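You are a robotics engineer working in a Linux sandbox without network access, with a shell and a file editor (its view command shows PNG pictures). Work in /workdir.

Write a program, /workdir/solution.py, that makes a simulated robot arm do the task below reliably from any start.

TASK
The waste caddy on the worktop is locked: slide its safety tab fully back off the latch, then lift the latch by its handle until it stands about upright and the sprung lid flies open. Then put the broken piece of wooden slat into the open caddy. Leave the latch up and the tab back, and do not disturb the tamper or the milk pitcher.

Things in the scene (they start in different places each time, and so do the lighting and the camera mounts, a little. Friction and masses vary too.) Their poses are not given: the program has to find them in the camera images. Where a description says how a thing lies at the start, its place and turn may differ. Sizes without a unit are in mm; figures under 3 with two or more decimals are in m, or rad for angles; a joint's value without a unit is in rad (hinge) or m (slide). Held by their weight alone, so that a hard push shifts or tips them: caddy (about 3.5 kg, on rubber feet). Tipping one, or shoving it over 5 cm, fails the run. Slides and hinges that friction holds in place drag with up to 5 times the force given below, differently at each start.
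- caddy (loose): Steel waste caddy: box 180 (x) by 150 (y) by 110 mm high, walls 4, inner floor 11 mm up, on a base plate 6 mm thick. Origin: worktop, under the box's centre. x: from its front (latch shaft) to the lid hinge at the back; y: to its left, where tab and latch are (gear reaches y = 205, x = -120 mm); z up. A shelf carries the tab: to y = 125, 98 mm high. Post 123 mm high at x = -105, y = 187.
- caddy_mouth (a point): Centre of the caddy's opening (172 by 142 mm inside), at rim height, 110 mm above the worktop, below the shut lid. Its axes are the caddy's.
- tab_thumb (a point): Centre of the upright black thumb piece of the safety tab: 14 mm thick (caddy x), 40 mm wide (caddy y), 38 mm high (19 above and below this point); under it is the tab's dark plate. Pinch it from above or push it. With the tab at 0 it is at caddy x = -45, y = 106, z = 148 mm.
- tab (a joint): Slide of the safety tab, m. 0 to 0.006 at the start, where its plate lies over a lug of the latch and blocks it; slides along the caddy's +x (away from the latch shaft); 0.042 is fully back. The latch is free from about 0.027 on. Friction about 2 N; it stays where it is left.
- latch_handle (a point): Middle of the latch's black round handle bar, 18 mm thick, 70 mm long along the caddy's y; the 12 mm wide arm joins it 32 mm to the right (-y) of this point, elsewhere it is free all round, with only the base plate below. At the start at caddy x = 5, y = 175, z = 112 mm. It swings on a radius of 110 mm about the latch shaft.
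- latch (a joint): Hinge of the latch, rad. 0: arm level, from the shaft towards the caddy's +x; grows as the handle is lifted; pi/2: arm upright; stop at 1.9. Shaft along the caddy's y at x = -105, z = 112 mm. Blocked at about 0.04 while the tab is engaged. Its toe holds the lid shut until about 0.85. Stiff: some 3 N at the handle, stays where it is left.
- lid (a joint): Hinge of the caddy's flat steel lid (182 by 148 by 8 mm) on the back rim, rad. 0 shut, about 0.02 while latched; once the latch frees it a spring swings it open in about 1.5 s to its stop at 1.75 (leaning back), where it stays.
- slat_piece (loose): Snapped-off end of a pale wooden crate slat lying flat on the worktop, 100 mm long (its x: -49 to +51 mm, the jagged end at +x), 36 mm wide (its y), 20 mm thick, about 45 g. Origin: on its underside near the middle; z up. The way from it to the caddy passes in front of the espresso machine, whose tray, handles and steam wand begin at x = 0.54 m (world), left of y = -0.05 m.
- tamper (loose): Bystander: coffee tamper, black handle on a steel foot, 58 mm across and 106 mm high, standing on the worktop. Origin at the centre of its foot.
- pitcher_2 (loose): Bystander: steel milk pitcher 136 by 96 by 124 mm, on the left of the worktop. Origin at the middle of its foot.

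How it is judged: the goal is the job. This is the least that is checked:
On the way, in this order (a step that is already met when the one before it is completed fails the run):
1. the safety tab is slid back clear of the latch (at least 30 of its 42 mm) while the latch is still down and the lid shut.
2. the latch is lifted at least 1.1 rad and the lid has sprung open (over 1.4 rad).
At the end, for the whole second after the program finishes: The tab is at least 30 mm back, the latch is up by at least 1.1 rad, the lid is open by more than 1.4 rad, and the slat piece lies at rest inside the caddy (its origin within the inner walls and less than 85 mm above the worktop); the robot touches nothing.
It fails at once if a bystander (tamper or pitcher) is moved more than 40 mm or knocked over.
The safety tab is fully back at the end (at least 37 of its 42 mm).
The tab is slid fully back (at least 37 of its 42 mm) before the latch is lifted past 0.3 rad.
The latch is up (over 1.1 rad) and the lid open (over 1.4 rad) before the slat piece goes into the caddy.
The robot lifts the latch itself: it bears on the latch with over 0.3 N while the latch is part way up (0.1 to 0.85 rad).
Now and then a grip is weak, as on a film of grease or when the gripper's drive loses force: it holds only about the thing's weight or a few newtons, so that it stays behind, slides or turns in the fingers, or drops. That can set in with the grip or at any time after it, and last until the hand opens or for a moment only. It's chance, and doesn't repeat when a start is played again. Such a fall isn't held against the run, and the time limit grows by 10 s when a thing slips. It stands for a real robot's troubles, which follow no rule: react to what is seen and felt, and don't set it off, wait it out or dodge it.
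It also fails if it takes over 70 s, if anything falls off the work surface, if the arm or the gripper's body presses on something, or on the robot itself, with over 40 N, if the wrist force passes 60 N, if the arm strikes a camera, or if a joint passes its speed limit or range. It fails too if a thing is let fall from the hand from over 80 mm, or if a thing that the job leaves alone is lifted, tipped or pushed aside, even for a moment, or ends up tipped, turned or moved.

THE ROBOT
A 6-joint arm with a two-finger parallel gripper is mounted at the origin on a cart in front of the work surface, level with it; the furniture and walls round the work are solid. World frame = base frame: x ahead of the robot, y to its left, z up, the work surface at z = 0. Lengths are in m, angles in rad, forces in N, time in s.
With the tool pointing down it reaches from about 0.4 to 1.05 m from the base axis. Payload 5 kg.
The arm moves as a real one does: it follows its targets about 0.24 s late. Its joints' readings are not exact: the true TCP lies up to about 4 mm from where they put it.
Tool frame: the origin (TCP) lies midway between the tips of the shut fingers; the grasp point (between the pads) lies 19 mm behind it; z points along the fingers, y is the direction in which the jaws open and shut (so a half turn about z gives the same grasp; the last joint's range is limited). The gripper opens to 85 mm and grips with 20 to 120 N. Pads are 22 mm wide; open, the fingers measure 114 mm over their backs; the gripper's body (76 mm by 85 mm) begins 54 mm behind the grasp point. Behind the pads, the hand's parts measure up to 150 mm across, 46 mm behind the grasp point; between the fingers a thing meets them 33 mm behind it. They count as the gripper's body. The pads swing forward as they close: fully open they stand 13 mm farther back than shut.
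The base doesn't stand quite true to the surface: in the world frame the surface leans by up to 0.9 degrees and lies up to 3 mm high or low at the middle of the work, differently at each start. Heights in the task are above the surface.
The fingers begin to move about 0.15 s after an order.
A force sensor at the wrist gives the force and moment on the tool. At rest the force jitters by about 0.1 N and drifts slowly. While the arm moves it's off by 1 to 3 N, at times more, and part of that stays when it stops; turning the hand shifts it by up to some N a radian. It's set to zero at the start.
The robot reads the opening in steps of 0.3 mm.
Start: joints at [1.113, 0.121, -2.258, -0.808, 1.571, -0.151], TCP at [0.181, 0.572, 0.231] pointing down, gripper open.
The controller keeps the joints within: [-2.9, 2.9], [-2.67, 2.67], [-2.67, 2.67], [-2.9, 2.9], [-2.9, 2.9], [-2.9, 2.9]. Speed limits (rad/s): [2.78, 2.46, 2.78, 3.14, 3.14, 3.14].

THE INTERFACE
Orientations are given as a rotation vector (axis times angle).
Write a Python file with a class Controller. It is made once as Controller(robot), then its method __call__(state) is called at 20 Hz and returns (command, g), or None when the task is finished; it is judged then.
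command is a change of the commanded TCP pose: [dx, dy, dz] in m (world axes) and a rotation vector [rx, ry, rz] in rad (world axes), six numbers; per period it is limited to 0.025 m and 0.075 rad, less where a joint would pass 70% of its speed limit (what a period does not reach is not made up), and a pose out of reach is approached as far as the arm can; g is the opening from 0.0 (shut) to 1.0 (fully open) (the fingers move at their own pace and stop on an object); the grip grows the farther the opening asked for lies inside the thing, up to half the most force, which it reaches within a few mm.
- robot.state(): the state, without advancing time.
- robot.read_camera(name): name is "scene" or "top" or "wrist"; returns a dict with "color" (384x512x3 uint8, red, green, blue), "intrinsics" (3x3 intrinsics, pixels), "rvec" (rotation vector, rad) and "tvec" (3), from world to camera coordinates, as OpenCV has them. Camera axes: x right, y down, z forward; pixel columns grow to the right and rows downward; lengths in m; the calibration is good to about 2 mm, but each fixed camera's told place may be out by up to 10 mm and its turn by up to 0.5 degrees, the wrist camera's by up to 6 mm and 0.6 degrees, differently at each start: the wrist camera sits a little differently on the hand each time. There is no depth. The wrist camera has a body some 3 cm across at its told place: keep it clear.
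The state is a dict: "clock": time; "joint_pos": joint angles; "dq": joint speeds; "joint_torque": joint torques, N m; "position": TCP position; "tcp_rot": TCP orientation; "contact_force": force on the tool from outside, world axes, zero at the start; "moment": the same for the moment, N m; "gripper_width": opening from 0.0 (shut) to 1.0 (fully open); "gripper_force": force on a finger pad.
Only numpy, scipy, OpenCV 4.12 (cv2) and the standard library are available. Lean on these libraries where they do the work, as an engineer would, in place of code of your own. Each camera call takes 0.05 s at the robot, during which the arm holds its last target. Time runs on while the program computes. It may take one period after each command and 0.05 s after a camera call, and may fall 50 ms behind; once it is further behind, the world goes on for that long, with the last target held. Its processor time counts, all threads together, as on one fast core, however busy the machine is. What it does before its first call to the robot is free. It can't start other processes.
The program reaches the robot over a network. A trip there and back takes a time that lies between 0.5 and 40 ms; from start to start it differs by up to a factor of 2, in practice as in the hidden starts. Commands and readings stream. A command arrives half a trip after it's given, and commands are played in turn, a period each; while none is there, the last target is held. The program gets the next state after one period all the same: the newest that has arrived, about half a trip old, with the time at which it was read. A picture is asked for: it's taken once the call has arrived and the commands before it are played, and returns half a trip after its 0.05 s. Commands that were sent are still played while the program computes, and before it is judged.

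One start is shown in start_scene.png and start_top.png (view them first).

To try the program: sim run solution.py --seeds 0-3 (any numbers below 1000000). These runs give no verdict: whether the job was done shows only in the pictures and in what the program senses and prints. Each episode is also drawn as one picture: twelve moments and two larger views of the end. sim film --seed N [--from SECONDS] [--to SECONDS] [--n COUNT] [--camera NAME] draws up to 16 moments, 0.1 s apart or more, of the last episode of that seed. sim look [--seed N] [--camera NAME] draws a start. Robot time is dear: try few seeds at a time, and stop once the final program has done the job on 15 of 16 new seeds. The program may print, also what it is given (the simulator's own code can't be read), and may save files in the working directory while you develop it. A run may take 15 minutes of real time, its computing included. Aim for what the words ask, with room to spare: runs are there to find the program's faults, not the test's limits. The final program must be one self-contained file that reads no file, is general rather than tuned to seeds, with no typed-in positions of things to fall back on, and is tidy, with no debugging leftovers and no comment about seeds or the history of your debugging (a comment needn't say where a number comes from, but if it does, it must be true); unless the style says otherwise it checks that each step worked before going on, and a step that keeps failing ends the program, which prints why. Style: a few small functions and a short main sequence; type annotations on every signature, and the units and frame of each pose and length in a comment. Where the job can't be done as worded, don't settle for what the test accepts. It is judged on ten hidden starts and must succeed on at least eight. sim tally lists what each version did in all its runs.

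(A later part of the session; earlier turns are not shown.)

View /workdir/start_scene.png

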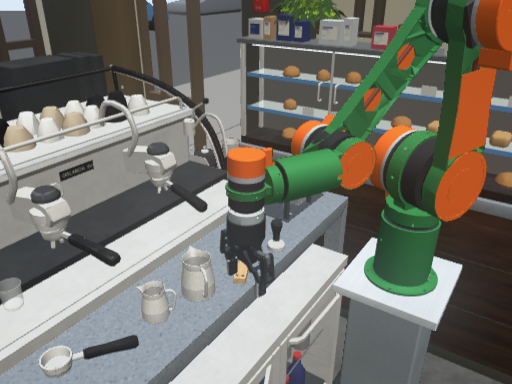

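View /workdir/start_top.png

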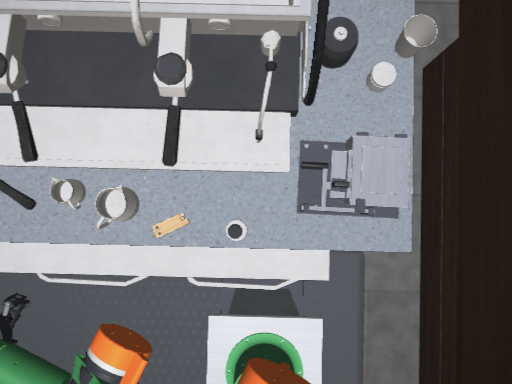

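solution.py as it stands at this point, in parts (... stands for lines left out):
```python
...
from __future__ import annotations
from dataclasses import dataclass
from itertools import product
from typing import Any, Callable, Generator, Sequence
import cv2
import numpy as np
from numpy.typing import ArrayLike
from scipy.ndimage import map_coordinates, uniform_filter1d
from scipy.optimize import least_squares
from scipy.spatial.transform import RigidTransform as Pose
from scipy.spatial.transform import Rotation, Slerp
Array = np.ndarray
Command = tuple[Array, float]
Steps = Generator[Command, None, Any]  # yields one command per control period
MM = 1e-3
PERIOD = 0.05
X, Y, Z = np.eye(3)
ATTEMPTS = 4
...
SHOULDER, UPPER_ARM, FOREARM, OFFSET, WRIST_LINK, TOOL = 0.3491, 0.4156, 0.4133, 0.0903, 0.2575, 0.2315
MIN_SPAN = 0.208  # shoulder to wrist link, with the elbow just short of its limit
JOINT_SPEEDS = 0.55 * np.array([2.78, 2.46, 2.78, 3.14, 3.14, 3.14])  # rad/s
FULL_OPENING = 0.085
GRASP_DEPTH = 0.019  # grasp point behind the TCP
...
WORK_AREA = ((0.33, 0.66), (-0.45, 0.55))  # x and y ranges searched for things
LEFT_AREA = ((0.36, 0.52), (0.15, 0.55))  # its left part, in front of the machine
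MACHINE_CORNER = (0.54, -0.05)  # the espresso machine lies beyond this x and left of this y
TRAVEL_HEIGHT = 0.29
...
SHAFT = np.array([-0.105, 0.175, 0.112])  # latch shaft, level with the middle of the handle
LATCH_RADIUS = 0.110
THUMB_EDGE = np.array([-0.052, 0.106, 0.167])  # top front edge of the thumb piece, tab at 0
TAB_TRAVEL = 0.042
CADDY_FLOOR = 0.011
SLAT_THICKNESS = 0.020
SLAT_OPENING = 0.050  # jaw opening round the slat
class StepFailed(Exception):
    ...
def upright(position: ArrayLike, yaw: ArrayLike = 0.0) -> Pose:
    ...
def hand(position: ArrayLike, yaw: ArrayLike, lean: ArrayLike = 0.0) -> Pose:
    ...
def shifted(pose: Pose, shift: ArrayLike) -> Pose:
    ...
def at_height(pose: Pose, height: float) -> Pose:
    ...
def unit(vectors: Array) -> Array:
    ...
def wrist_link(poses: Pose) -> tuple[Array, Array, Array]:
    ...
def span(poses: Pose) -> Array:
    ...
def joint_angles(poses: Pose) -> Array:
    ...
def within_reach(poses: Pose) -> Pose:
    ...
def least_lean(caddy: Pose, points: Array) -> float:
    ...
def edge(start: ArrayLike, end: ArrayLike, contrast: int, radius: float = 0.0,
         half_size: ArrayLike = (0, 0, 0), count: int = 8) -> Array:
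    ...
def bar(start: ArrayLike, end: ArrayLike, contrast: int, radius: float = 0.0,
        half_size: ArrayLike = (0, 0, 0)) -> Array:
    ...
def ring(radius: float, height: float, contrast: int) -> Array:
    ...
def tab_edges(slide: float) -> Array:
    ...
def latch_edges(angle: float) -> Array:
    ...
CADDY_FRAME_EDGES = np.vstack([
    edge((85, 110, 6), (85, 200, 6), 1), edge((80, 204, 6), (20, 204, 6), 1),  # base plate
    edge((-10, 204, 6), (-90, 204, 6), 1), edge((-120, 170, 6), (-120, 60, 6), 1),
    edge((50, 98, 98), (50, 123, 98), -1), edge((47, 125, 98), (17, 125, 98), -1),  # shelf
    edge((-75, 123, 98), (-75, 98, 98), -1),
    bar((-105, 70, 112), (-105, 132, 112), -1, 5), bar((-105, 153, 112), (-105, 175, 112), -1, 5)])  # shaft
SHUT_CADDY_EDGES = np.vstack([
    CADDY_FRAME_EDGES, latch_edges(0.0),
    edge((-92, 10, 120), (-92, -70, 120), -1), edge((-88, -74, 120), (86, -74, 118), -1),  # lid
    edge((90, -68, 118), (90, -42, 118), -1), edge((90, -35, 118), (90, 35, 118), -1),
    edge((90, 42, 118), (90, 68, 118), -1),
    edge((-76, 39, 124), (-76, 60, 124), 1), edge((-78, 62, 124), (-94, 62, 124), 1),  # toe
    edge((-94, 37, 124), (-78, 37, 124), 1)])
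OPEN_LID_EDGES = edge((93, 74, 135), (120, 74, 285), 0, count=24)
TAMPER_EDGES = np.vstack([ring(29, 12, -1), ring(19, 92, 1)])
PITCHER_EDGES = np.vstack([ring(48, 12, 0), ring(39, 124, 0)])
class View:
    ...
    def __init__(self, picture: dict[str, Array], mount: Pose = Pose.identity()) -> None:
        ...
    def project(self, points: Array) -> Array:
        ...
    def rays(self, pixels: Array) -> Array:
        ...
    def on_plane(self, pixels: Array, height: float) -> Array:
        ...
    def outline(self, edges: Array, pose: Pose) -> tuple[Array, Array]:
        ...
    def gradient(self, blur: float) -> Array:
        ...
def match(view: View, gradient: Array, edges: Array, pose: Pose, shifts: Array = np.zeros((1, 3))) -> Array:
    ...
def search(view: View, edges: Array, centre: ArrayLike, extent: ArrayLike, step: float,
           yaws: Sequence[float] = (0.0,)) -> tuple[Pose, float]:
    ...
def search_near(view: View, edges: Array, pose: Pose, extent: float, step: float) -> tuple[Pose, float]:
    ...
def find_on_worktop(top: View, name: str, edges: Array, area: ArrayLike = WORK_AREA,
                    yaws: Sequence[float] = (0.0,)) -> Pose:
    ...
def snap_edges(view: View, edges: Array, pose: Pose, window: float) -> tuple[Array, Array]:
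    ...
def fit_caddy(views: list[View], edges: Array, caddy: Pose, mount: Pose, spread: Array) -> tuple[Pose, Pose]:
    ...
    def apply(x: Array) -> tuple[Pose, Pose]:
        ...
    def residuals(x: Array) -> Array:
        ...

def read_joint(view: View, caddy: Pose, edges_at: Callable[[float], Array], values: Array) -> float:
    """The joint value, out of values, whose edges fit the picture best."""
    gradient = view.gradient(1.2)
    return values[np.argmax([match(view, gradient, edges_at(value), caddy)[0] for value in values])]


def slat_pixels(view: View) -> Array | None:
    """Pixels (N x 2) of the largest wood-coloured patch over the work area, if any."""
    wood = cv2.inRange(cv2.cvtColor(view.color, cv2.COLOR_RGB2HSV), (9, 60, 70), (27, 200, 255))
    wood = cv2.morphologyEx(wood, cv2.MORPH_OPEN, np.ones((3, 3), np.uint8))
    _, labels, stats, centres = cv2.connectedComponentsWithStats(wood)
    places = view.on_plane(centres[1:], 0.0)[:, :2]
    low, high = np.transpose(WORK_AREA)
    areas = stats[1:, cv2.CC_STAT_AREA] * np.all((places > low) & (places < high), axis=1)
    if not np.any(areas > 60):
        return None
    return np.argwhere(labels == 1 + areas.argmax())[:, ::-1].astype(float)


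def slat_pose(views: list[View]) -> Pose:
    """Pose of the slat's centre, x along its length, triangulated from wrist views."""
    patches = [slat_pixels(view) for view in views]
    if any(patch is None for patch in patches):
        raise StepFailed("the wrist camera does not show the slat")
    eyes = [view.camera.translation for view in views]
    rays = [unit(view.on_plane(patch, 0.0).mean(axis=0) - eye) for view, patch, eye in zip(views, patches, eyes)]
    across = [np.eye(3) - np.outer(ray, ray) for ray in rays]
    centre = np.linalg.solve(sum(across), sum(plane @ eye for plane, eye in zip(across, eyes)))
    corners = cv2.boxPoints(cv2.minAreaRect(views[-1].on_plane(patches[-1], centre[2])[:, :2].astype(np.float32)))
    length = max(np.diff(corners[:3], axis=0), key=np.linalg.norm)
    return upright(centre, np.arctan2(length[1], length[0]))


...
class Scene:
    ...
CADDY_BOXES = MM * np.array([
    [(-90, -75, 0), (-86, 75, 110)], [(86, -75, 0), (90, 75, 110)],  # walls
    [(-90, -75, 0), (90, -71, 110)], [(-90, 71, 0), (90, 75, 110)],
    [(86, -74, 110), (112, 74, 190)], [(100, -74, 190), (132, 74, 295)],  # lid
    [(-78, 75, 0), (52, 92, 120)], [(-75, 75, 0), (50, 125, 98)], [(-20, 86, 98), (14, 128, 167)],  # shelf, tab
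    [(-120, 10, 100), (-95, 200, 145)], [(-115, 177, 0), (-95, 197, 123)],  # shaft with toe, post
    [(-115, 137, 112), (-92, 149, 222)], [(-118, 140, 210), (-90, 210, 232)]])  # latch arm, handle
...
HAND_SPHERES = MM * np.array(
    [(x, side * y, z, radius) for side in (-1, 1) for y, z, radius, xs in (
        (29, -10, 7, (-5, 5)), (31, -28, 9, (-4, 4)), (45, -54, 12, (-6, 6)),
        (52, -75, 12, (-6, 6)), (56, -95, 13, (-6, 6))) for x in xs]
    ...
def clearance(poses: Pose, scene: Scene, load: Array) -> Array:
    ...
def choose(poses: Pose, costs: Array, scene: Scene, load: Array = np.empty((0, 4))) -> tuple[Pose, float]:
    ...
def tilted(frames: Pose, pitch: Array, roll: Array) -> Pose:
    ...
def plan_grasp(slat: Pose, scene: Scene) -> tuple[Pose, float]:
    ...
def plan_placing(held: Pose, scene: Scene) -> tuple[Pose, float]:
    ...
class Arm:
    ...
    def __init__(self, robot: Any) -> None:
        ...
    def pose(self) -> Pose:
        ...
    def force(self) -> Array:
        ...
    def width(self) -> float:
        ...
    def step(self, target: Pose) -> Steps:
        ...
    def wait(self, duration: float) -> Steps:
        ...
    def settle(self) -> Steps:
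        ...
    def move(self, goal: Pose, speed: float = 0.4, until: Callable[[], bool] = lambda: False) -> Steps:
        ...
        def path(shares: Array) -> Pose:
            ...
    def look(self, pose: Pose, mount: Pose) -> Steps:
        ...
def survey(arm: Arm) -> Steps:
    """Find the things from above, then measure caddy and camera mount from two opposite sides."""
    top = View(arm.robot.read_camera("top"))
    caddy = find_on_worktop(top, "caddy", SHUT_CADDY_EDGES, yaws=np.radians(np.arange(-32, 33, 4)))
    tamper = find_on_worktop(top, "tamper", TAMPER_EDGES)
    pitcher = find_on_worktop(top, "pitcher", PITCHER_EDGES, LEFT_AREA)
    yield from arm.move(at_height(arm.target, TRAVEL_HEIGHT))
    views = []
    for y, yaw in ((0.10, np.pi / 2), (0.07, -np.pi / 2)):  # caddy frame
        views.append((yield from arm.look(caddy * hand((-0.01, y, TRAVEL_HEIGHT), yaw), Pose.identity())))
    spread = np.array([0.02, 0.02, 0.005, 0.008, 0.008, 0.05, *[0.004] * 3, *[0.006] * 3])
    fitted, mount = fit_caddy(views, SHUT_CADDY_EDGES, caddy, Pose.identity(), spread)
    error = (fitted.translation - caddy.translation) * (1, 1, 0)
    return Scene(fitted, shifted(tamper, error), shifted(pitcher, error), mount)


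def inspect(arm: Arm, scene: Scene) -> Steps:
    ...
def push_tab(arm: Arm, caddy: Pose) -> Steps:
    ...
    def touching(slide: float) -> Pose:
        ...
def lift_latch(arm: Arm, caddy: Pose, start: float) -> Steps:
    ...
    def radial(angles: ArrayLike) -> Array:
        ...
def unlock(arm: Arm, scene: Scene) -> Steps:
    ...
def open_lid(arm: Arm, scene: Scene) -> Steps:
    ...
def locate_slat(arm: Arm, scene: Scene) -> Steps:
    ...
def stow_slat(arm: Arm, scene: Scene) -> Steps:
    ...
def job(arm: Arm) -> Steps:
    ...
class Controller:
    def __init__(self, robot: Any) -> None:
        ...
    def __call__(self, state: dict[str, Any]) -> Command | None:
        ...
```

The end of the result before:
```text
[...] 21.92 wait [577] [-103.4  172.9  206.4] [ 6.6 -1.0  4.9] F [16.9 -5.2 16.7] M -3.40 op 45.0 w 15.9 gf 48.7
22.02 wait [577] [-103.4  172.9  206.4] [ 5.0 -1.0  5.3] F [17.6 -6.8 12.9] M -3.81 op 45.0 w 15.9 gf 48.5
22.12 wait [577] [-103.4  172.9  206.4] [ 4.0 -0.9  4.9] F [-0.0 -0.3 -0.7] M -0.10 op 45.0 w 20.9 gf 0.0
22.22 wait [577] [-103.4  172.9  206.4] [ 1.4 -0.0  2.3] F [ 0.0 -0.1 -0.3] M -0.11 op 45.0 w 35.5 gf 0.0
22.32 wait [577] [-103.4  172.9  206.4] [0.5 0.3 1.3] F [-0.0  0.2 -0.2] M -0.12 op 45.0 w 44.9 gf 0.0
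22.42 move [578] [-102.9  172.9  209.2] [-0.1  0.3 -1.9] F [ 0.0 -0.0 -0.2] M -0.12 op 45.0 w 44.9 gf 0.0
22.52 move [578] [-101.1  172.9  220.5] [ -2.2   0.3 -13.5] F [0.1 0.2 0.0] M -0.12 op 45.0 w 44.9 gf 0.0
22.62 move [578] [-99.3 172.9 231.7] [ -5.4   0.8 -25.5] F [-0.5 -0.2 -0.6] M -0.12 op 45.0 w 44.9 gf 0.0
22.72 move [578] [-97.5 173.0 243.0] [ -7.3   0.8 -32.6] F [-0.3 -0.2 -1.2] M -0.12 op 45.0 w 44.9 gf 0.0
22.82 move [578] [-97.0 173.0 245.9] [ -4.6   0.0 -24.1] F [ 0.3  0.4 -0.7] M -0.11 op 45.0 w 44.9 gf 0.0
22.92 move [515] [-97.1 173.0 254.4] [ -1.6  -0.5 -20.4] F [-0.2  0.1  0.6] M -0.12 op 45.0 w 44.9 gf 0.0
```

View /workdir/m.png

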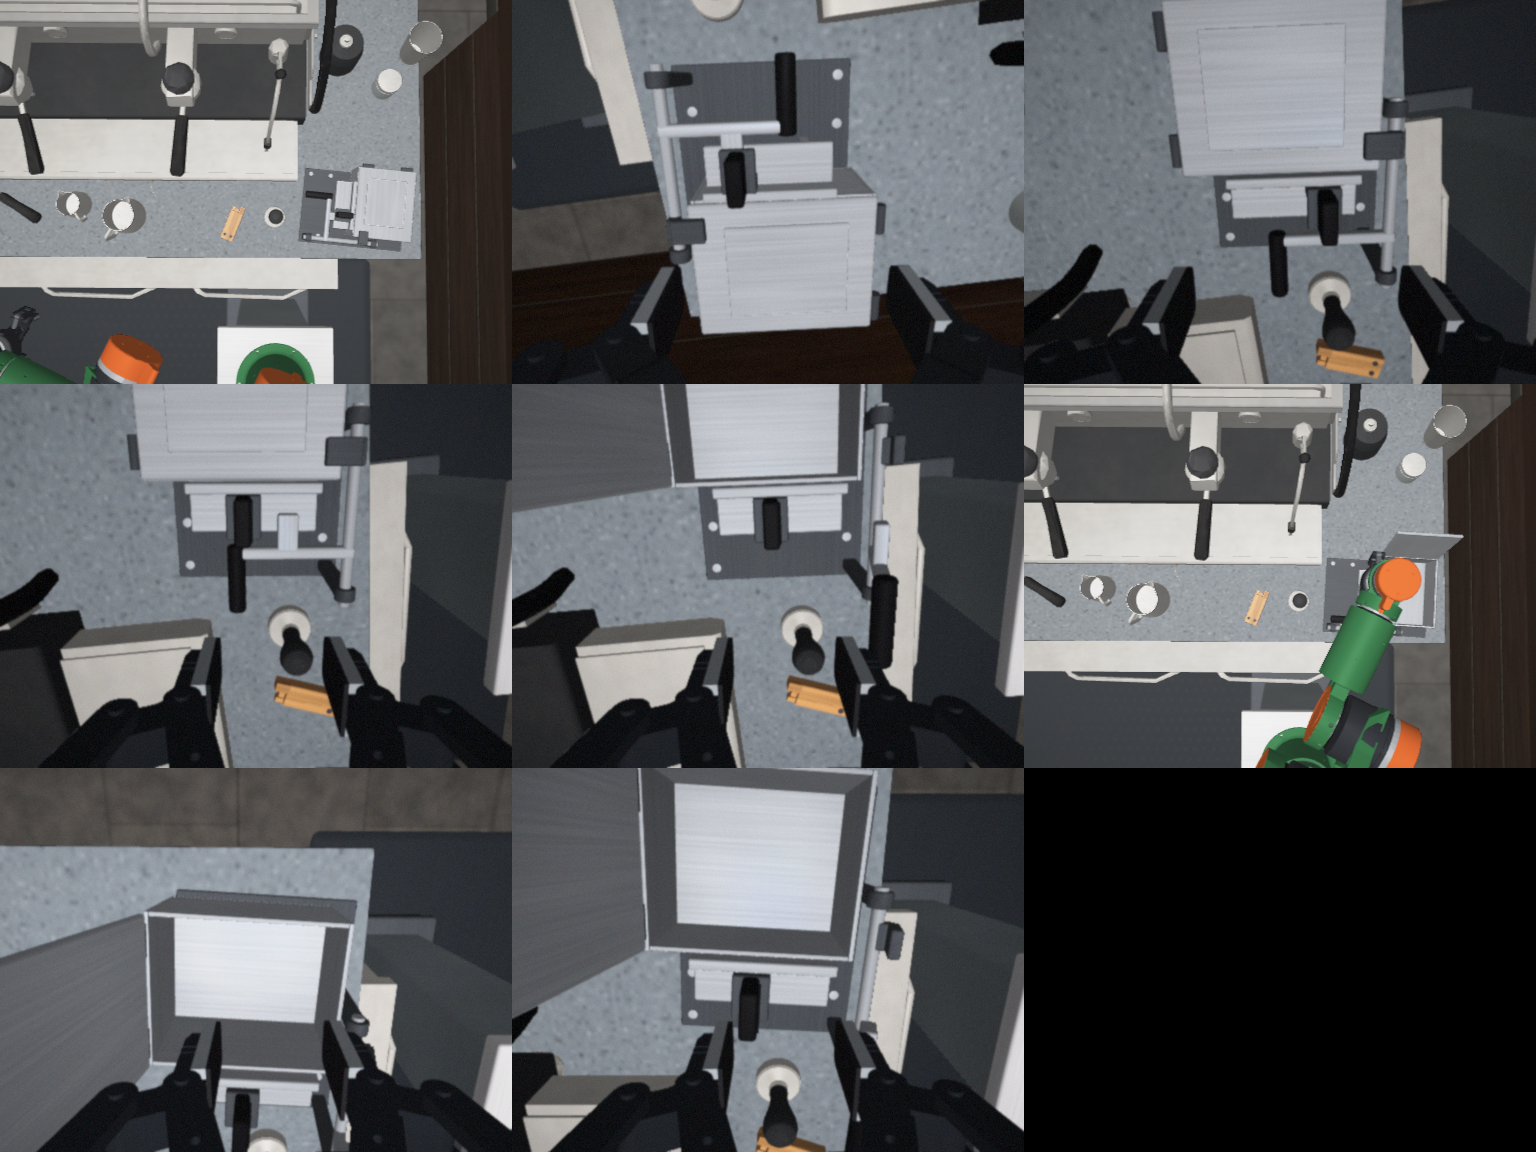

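```bash
cd /workdir; cat > off2.py <<'E'
import pickle,time,cv2,numpy as np
from solution import *
np.set_printoptions(precision=4,suppress=True,linewidth=150)
log,im=pickle.load(open('d/p1.pkl','rb'))
m=Pose.from_components([-.0032,-.0052,-.001],Rotation.from_rotvec([.001,.0085,.002]))
def tri(obs):
    A=np.zeros((3,3));b=np.zeros(3)
    for i,uv in obs:
        v=View(im[i]['wrist'],m) if i>0 else View(im[0]['top']);d=v.rays(np.array([uv],float))[0];M=np.eye(3)-np.outer(d,d);A+=M;b+=M@v.camera.translation
    return np.linalg.solve(A,b)
print('top',tri([(4,(142,294)),(5,(151,47)),(6,(387,61)),(2,(160,196))]),'bot',tri([(4,(152,272)),(5,(161,49)),(6,(375,62))]))
print('porta',tri([(1,(103,240)),(0,(179,175))]))
print(slat_pose([View(im[i]['wrist'],m) for i in (2,1)]).translation)
ref=None
for k in range(48):
    pic=dict(im[0]['top']);pic['color']=cv2.imread(f'tops/{k}.png')[...,::-1].copy();v=View(pic)
    s=slat_pixels(v);P=v.on_plane(s,.012);c=P.mean(0);d=np.linalg.svd(P-c,full_matrices=False)[2][0]
    # tray front edge above the slat, and its right end
    u=int(s[:,0].mean());col=np.median(v.shade[:,u-25:u+25:5],axis=1) 
    es=[]
    for uu in range(u-24,u+25,4):
        col=v.shade[150:200,uu];es.append(150.5+np.argmin(np.diff(col)))
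    e=v.on_plane(np.array([[u,np.median(es)]]),.115)[0,0]
    if ref is None:ref=e;print('edge',e)
    t=find_on_worktop(v,'',TAMPER_EDGES);p=find_on_worktop(v,'',PITCHER_EDGES,LEFT_AREA);ca=find_on_worktop(v,'',SHUT_CADDY_EDGES,yaws=np.radians(np.arange(-32,33,4)))
    dx=(.54-e)*X;sl=upright(c*(1,1,0)+dx+.01*Z,np.arctan2(d[1],d[0]))
    sc=Scene(shifted(ca,dx),shifted(t,dx),shifted(p,dx),m);g,gap=plan_grasp(sl,sc);g2,gap2=plan_placing(g.inv()*sl,sc)
    print(k,sl.translation[:2],round(np.degrees(np.arctan2(d[1],d[0]))%180),'pit',sc.pitcher.translation[:2],'gap %.1f'%(gap*1e3),np.round((sl.inv()*g).rotation.as_euler('ZYX'),2),'place %.1f'%(gap2*1e3),np.round((sc.caddy.inv()*g2).rotation.as_euler('ZYX'),2))
E
OMP_NUM_THREADS=1 python3 off2.py; sim film --seed 0 --from 26 --to 26.1 --n 1 --camera scene;  python3 -c "
import cv2
cv2.imwrite('m.png',cv2.resize(cv2.imread('start_scene.png')[150:384,0:330],None,fx=4,fy=4,interpolation=cv2.INTER_CUBIC))"
```

View /workdir/m.png

```text
top [ 0.546  -0.0523  0.1171] bot [ 0.549  -0.0523  0.0809]
porta [0.5593 0.2485 0.1688]
[0.4366 0.1157 0.0175]
edge 0.5540056109452955
0 [0.428  0.1216] 156 pit [0.448 0.409] gap 37.4 [0.   0.   3.14] place 14.8 [-1.57  0.    3.14]
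1 [0.4728 0.2963] 177 pit [0.4441 0.434 ] gap 23.2 [0.   0.   3.14] place 11.3 [ 1.57 -0.2  -2.99]
2 [0.4707 0.1723] 139 pit [0.441 0.415] gap 14.9 [0.   0.   3.14] place 16.0 [-1.57  0.    3.14]
3 [0.4683 0.1737] 10 pit [0.445 0.411] gap 5.3 [-3.14 -0.2   2.99] place 5.8 [ 0.79 -0.2   2.99]
4 [0.4539 0.191 ] 53 pit [0.4401 0.431 ] gap 24.7 [0.   0.   3.14] place 16.0 [-1.57  0.   -3.14]
5 [0.3909 0.2196] 110 pit [0.4443 0.416 ] gap 25.0 [3.14 0.   3.14] place 11.9 [-0.79  0.   -2.99]
6 [0.4163 0.2902] 15 pit [0.4521 0.423 ] gap 24.4 [3.14 0.   3.14] place 9.2 [-2.36  0.   -3.14]
7 [0.4747 0.0891] 16 pit [0.4402 0.449 ] gap 22.7 [0.   0.2  2.99] place 13.9 [-1.57  0.    2.99]
8 [0.4432 0.2217] 114 pit [0.4415 0.426 ] gap 30.3 [-3.14  0.   -3.14] place 10.2 [-0.79  0.   -2.99]
9 [0.5048 0.2065] 102 pit [0.4509 0.401 ] gap -13.0 [0.   0.   3.14] place 11.3 [-1.57  0.2   2.99]
10 [0.4204 0.2451] 169 pit [0.4441 0.436 ] gap 18.9 [3.14 0.   3.14] place 14.2 [-2.36  0.   -3.14]
11 [0.4877 0.1822] 88 pit [0.4489 0.42  ] gap -2.0 [-3.14  0.   -2.99] place 13.4 [-1.57  0.   -2.99]
12 [0.5117 0.2956] 79 pit [0.4529 0.425 ] gap -13.0 [3.14 0.2  3.14] place 16.3 [-2.36  0.    3.14]
13 [0.4533 0.147 ] 74 pit [0.4416 0.413 ] gap 18.2 [3.14 0.   3.14] place 14.2 [-2.36  0.   -3.14]
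14 [0.4325 0.2446] 0 pit [0.4393 0.421 ] gap 26.3 [ 3.14 -0.2   3.14] place 11.2 [ 0.82 -0.4   2.98]
15 [0.4691 0.2214] 168 pit [0.4461 0.416 ] gap 26.9 [0.   0.   3.14] place 14.2 [-0.79  0.    3.14]
16 [0.4349 0.19  ] 85 pit [0.4479 0.408 ] gap 35.8 [3.14 0.   3.14] place 10.4 [-2.36  0.   -3.14]
17 [0.4318 0.2499] 19 pit [0.4427 0.421 ] gap 27.2 [ 3.14 -0.2   3.14] place 10.9 [ 0.79 -0.2   3.14]
18 [0.4828 0.2785] 1 pit [0.4467 0.403 ] gap 16.3 [-3.14 -0.4  -2.99] place 15.1 [-0.79 -0.2  -2.99]
19 [0.4194 0.2543] 154 pit [0.4443 0.419 ] gap 26.2 [3.14 0.   3.14] place 16.0 [-1.57  0.   -3.14]
20 [0.4753 0.0819] 9 pit [0.4432 0.436 ] gap -24.0 [3.14 0.   3.14] place 9.2 [-0.79  0.    3.14]
21 [0.4393 0.2752] 77 pit [0.4527 0.431 ] gap 31.8 [3.14 0.   3.14] place 15.2 [-1.57  0.   -3.14]
22 [0.4344 0.1765] 85 pit [0.4523 0.412 ] gap 24.2 [3.14 0.   3.14] place 8.6 [-0.79  0.2   3.14]
23 [0.4534 0.2626] 44 pit [0.4521 0.439 ] gap 30.4 [0.   0.   3.14] place 16.0 [-1.57  0.   -3.14]
24 [0.4815 0.2365] 15 pit [0.4497 0.41  ] gap 18.0 [ 3.14 -0.4   3.14] place 10.0 [ 1.57 -0.2   3.14]
25 [0.3844 0.2775] 94 pit [0.4507 0.433 ] gap 70.7 [0.   0.   3.14] place 12.4 [ 0.79 -0.2   3.14]
26 [0.4166 0.2285] 166 pit [0.4469 0.423 ] gap 23.6 [3.14 0.   3.14] place 11.3 [-1.57  0.2   2.99]
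27 [0.4304 0.2269] 165 pit [0.4525 0.432 ] gap 26.5 [ 3.14 -0.2   3.14] place 16.3 [-2.36  0.   -3.14]
28 [0.4671 0.2962] 173 pit [0.4427 0.443 ] gap 28.9 [0.   0.   3.14] place 16.0 [-1.57  0.   -3.14]
29 [0.4741 0.1984] 69 pit [0.4467 0.415 ] gap 16.5 [-3.14  0.   -2.99] place 13.4 [-1.57  0.   -2.99]
30 [0.4708 0.2641] 166 pit [0.4505 0.411 ] gap 25.2 [0.   0.   3.14] place 11.4 [-2.36  0.2   3.14]
31 [0.4002 0.2221] 89 pit [0.4495 0.428 ] gap 42.3 [3.14 0.   3.14] place 12.4 [-2.36  0.2  -3.14]
32 [0.4111 0.2686] 60 pit [0.4479 0.431 ] gap 64.4 [0.   0.   3.14] place 10.0 [-2.36  0.   -3.14]
33 [0.4867 0.135 ] 114 pit [0.4466 0.402 ] gap 11.4 [ 0.   -0.4   3.14] place 7.0 [ 0.   -0.2   3.14]
34 [0.4726 0.2303] 8 pit [0.4423 0.421 ] gap 15.9 [ 3.14 -0.4   3.14] place 11.9 [ 0.85 -0.4   2.98]
35 [0.4189 0.2496] 34 pit [0.4477 0.427 ] gap 32.6 [3.14 0.   3.14] place 11.3 [-1.57  0.2   2.99]
36 [0.433  0.3097] 160 pit [0.4457 0.405 ] gap 8.5 [ 0.   -0.2   2.99] place 11.8 [ 0.79 -0.2   2.99]
37 [0.5016 0.193 ] 103 pit [0.4515 0.415 ] gap -13.0 [0.   0.   3.14] place 12.4 [ 0.79 -0.2   3.14]
38 [0.4717 0.272 ] 170 pit [0.4461 0.414 ] gap 24.3 [0.   0.   3.14] place 8.6 [-0.79  0.2   3.14]
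39 [0.4003 0.163 ] 90 pit [0.4448 0.404 ] gap 36.7 [0.   0.   3.14] place 12.1 [ 0.79 -0.2   3.14]
40 [0.4532 0.2251] 10 pit [0.4517 0.405 ] gap 16.9 [ 3.14 -0.2   3.14] place 10.8 [0.79 0.   3.14]
41 [0.4777 0.1599] 159 pit [0.4484 0.422 ] gap 18.3 [0.   0.   3.14] place 10.2 [-0.79  0.   -2.99]
42 [0.4624 0.1689] 116 pit [0.4548 0.428 ] gap 19.9 [ 3.14 -0.2   3.14] place 10.9 [ 0.79 -0.2   3.14]
43 [0.4165 0.2569] 7 pit [0.4445 0.416 ] gap 22.0 [3.14 0.   3.14] place 11.3 [-1.57  0.2   2.99]
44 [0.3971 0.2944] 34 pit [0.4467 0.407 ] gap 30.5 [ 3.14 -0.2   3.14] place 3.4 [ 1.54 -0.2  -2.99]
45 [0.4063 0.1914] 138 pit [0.4437 0.425 ] gap 37.8 [3.14 0.   3.14] place 8.6 [-0.79  0.2   3.14]
46 [0.3945 0.2903] 166 pit [0.4441 0.409 ] gap 17.3 [ 3.14 -0.2   3.14] place 6.9 [ 0.79 -0.2   3.14]
47 [0.4612 0.2833] 176 pit [0.4431 0.41  ] gap 15.6 [0.   0.   3.14] place 16.9 [-1.57  0.2  -3.14]
picture: /workdir/pics/part_0_0.png
```

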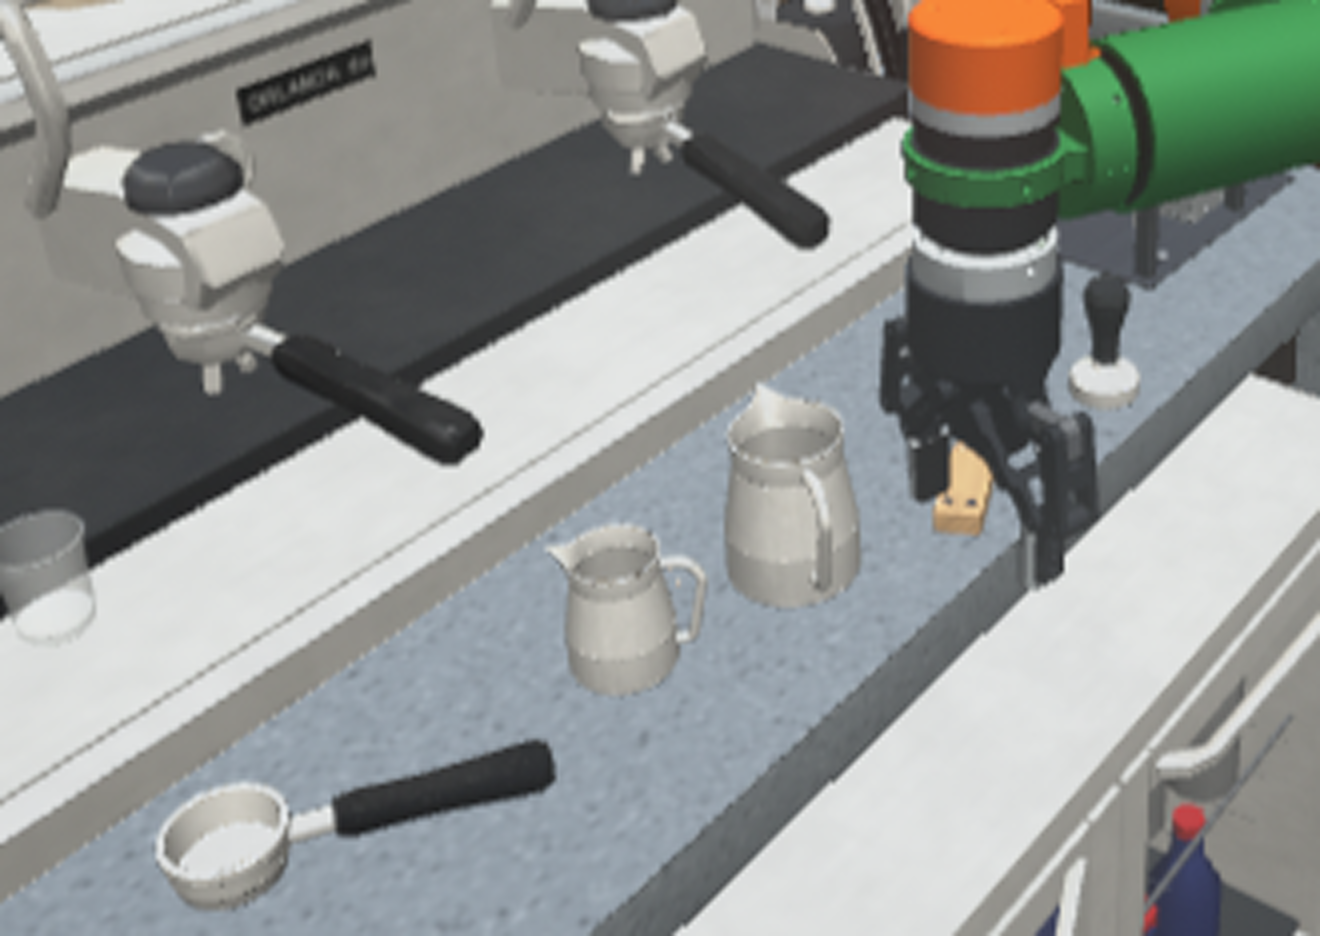

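```bash
cd /workdir; python3 - <<'E'
s=open('solution.py').read()
a=s.index('def slat_pixels');b=s.index('def slat_pose')
s=s[:a]+'''def slat_pixels(view: View) -> Array | None:
    """Pixels (N x 2) of the slat-sized, wood-coloured patch over the work area, if any."""
    wood = cv2.inRange(cv2.cvtColor(view.color, cv2.COLOR_RGB2HSV), (9, 55, 60), (27, 200, 255))
    wood = cv2.morphologyEx(wood, cv2.MORPH_OPEN, np.ones((3, 3), np.uint8))
    _, labels, stats, centres = cv2.connectedComponentsWithStats(wood)
    places = view.on_plane(centres[1:], 0.0)
    areas = stats[1:, cv2.CC_STAT_AREA] * (view.camera.translation[2] / view.intrinsics[0, 0]) ** 2  # m^2
    low, high = np.transpose(WORK_AREA)
    areas *= np.all((places[:, :2] > low) & (places[:, :2] < high), axis=1)
    if not np.any(areas > 0.001):
        return None
    patch = np.uint8(labels == 1 + areas.argmax())
    cv2.fillPoly(patch, cv2.findContours(patch, cv2.RETR_EXTERNAL, cv2.CHAIN_APPROX_NONE)[0], 1)  # nail heads
    return cv2.findNonZero(patch)[:, 0].astype(float)


'''+s[b:]
s=s.replace('''    for y, yaw in ((0.10, np.pi / 2), (0.07, -np.pi / 2)):  # caddy frame
        views.append((yield from arm.look(caddy * hand((-0.01, y, TRAVEL_HEIGHT), yaw), Pose.identity())))
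''','''    for place, yaw, lean in (((-0.01, 0.10, TRAVEL_HEIGHT), np.pi / 2, 0.0), ((-0.01, 0.08, TRAVEL_HEIGHT), -np.pi / 2, 0.0),
                             ((0.03, 0.08, 0.24), -np.pi / 2, 0.4)):  # caddy frame
        views.append((yield from arm.look(caddy * hand(place, yaw, lean), Pose.identity())))
''').replace("(0.03, 0.08, 0.24), -np.pi / 2, 0.4","(0.02, 0.08, 0.25), -np.pi / 2, 0.35")
s=s.replace("import cv2\n","import cv2\n")
open('solution.py','w').write(s)
E
cat > probe2.py <<'E'
def job(arm):
    top=View(arm.robot.read_camera("top"));x,y,_=top.on_plane(slat_pixels(top),.01).mean(0)
    scene=yield from survey(arm)
    yield from arm.move(hand((.45,-.1,.29),-np.pi/2))
    views=[]
    for ahead in (-.03,.08):
        views.append((yield from arm.look(hand((np.clip(x,.42,.46),y+ahead,.24),-np.pi/2),scene.mount)))
    slat=slat_pose(views);print('slat',slat.translation*1e3)
    arm.opening=0
    p=hand(slat.translation+.02*Z,-np.pi/2)
    yield from arm.move(at_height(p,.2))
    yield from arm.move(p,.2)
    yield from arm.settle()
    yield from arm.move(shifted(p,-.03*Z),.004,until=lambda:arm.force[2]>1.5)
    print('touch z',arm.pose.translation[2]*1e3,'centre error (seen-true)',(slat.translation[2]+.01-arm.pose.translation[2])*1e3)
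    yield from arm.step(shifted(arm.target,.003*Z))
    for i in range(8):
        print('   %.2f %.1f'%(arm.pose.translation[2]*1e3,arm.force[2]),end='');yield from arm.wait(.05)
    print()
E
cat solution.py probe2.py tail.py > dev.py; sim run dev.py --seeds 0,4,6,8,10
```

```text
seed 0: ran (21.2 s, 0.98 s of it while the program computed)
  peaks (forces smoothed over 0.04 s; joint_speed as a share of its limit): {'wrist_N': 17.67, 'joint_speed': 0.44}
  printed:
    0.0 survey
      fit [ 485.8725 -278.1853   -0.9398] [ 0.0028  0.0065 -0.1039] [-2.5743 -5.7612 -0.1657] [0.0001 0.0059 0.0038] [0.75, 0.65, 0.6]
    9.0 
    slat [436.3743 116.0612  18.0587]
    touch z 22.544733270659904 centre error (seen-true) 5.513994723425574
       22.48 11.1   22.44 17.1   22.44 16.3   22.55 3.9   22.75 0.0   23.20 0.1   23.81 0.1   24.38 -0.0
    log 656a08
seed 4: ran (21.75 s, 1.02 s of it while the program computed)
  peaks (forces smoothed over 0.04 s; joint_speed as a share of its limit): {'wrist_N': 17.08, 'joint_speed': 0.49}
  printed:
    0.0 survey
      fit [ 548.5092 -303.1479    3.3564] [-0.0112  0.0139 -0.0801] [-0.6276 -0.3292 -5.1006] [-0.0014  0.0018  0.0007] [0.76, 0.64, 0.49]
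    9.1 
    slat [462.638  162.2213  19.0232]
    touch z 22.200699271507517 centre error (seen-true) 6.8225143801260195
       22.19 11.3   22.15 17.5   22.19 12.3   22.23 4.1   22.39 -0.1   22.83 0.1   23.46 0.2   24.05 0.2
    log 656a08
seed 6: ran (21.21 s, 1.02 s of it while the program computed)
  peaks (forces smoothed over 0.04 s; joint_speed as a share of its limit): {'wrist_N': 13.28, 'joint_speed': 0.47}
  printed:
    0.0 survey
      fit [ 518.4093 -305.0475    0.152 ] [-0.0027  0.0153  0.0038] [-2.2137 -3.003   3.7403] [0.0028 0.0023 0.0025] [0.8, 0.68, 0.57]
    9.1 
    slat [422.2104 267.0172  17.2362]
    touch z 23.13720600958544 centre error (seen-true) 4.098990455045183
       23.09 10.4   23.05 13.5   23.08 9.7   23.15 2.6   23.33 0.3   23.79 0.2   24.50 0.0   25.11 0.2
    log 656a08
seed 8: ran (20.98 s, 1.01 s of it while the program computed)
  peaks (forces smoothed over 0.04 s; joint_speed as a share of its limit): {'wrist_N': 15.17, 'joint_speed': 0.48}
  printed:
    0.0 survey
      fit [ 554.3421 -299.4525   -2.1554] [-0.0013  0.0098  0.1224] [ 2.3128 -2.4182  0.798 ] [ 0.0057 -0.0044 -0.0004] [0.79, 0.67, 0.55]
    8.9 
    slat [452.0873 196.9641  13.8989]
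    touch z 18.968351688861354 centre error (seen-true) 4.930556460255742
       18.95 10.4   18.93 16.6   18.97 8.2   19.03 1.6   19.23 0.1   19.74 -0.1   20.43 -0.1   21.01 0.4
    log 656a08
seed 10: ran (20.83 s, 0.97 s of it while the program computed)
  peaks (forces smoothed over 0.04 s; joint_speed as a share of its limit): {'wrist_N': 17.11, 'joint_speed': 0.48}
  printed:
    0.0 survey
      fit [ 528.0635 -304.0543   -1.5394] [-0.002   0.0155 -0.0624] [ 2.8545 -5.4487 -4.8477] [-0.0031  0.0048  0.0006] [0.74, 0.65, 0.52]
    8.8 
    slat [426.3276 208.4582  16.8189]
    touch z 22.50288021989253 centre error (seen-true) 4.31606649241097
       22.48 11.4   22.43 17.7   22.46 12.6   22.52 4.5   22.69 0.0   23.14 -0.1   23.78 0.2   24.36 0.6
    log 656a08
seed 0 drawn, picture: /workdir/pics/film_8_0.png
seed 4 drawn, picture: /workdir/pics/film_8_4.png
seed 6 drawn, picture: /workdir/pics/film_8_6.png
seed 8 drawn, picture: /workdir/pics/film_8_8.png
seed 10 drawn, picture: /workdir/pics/film_8_10.png
5 run
```

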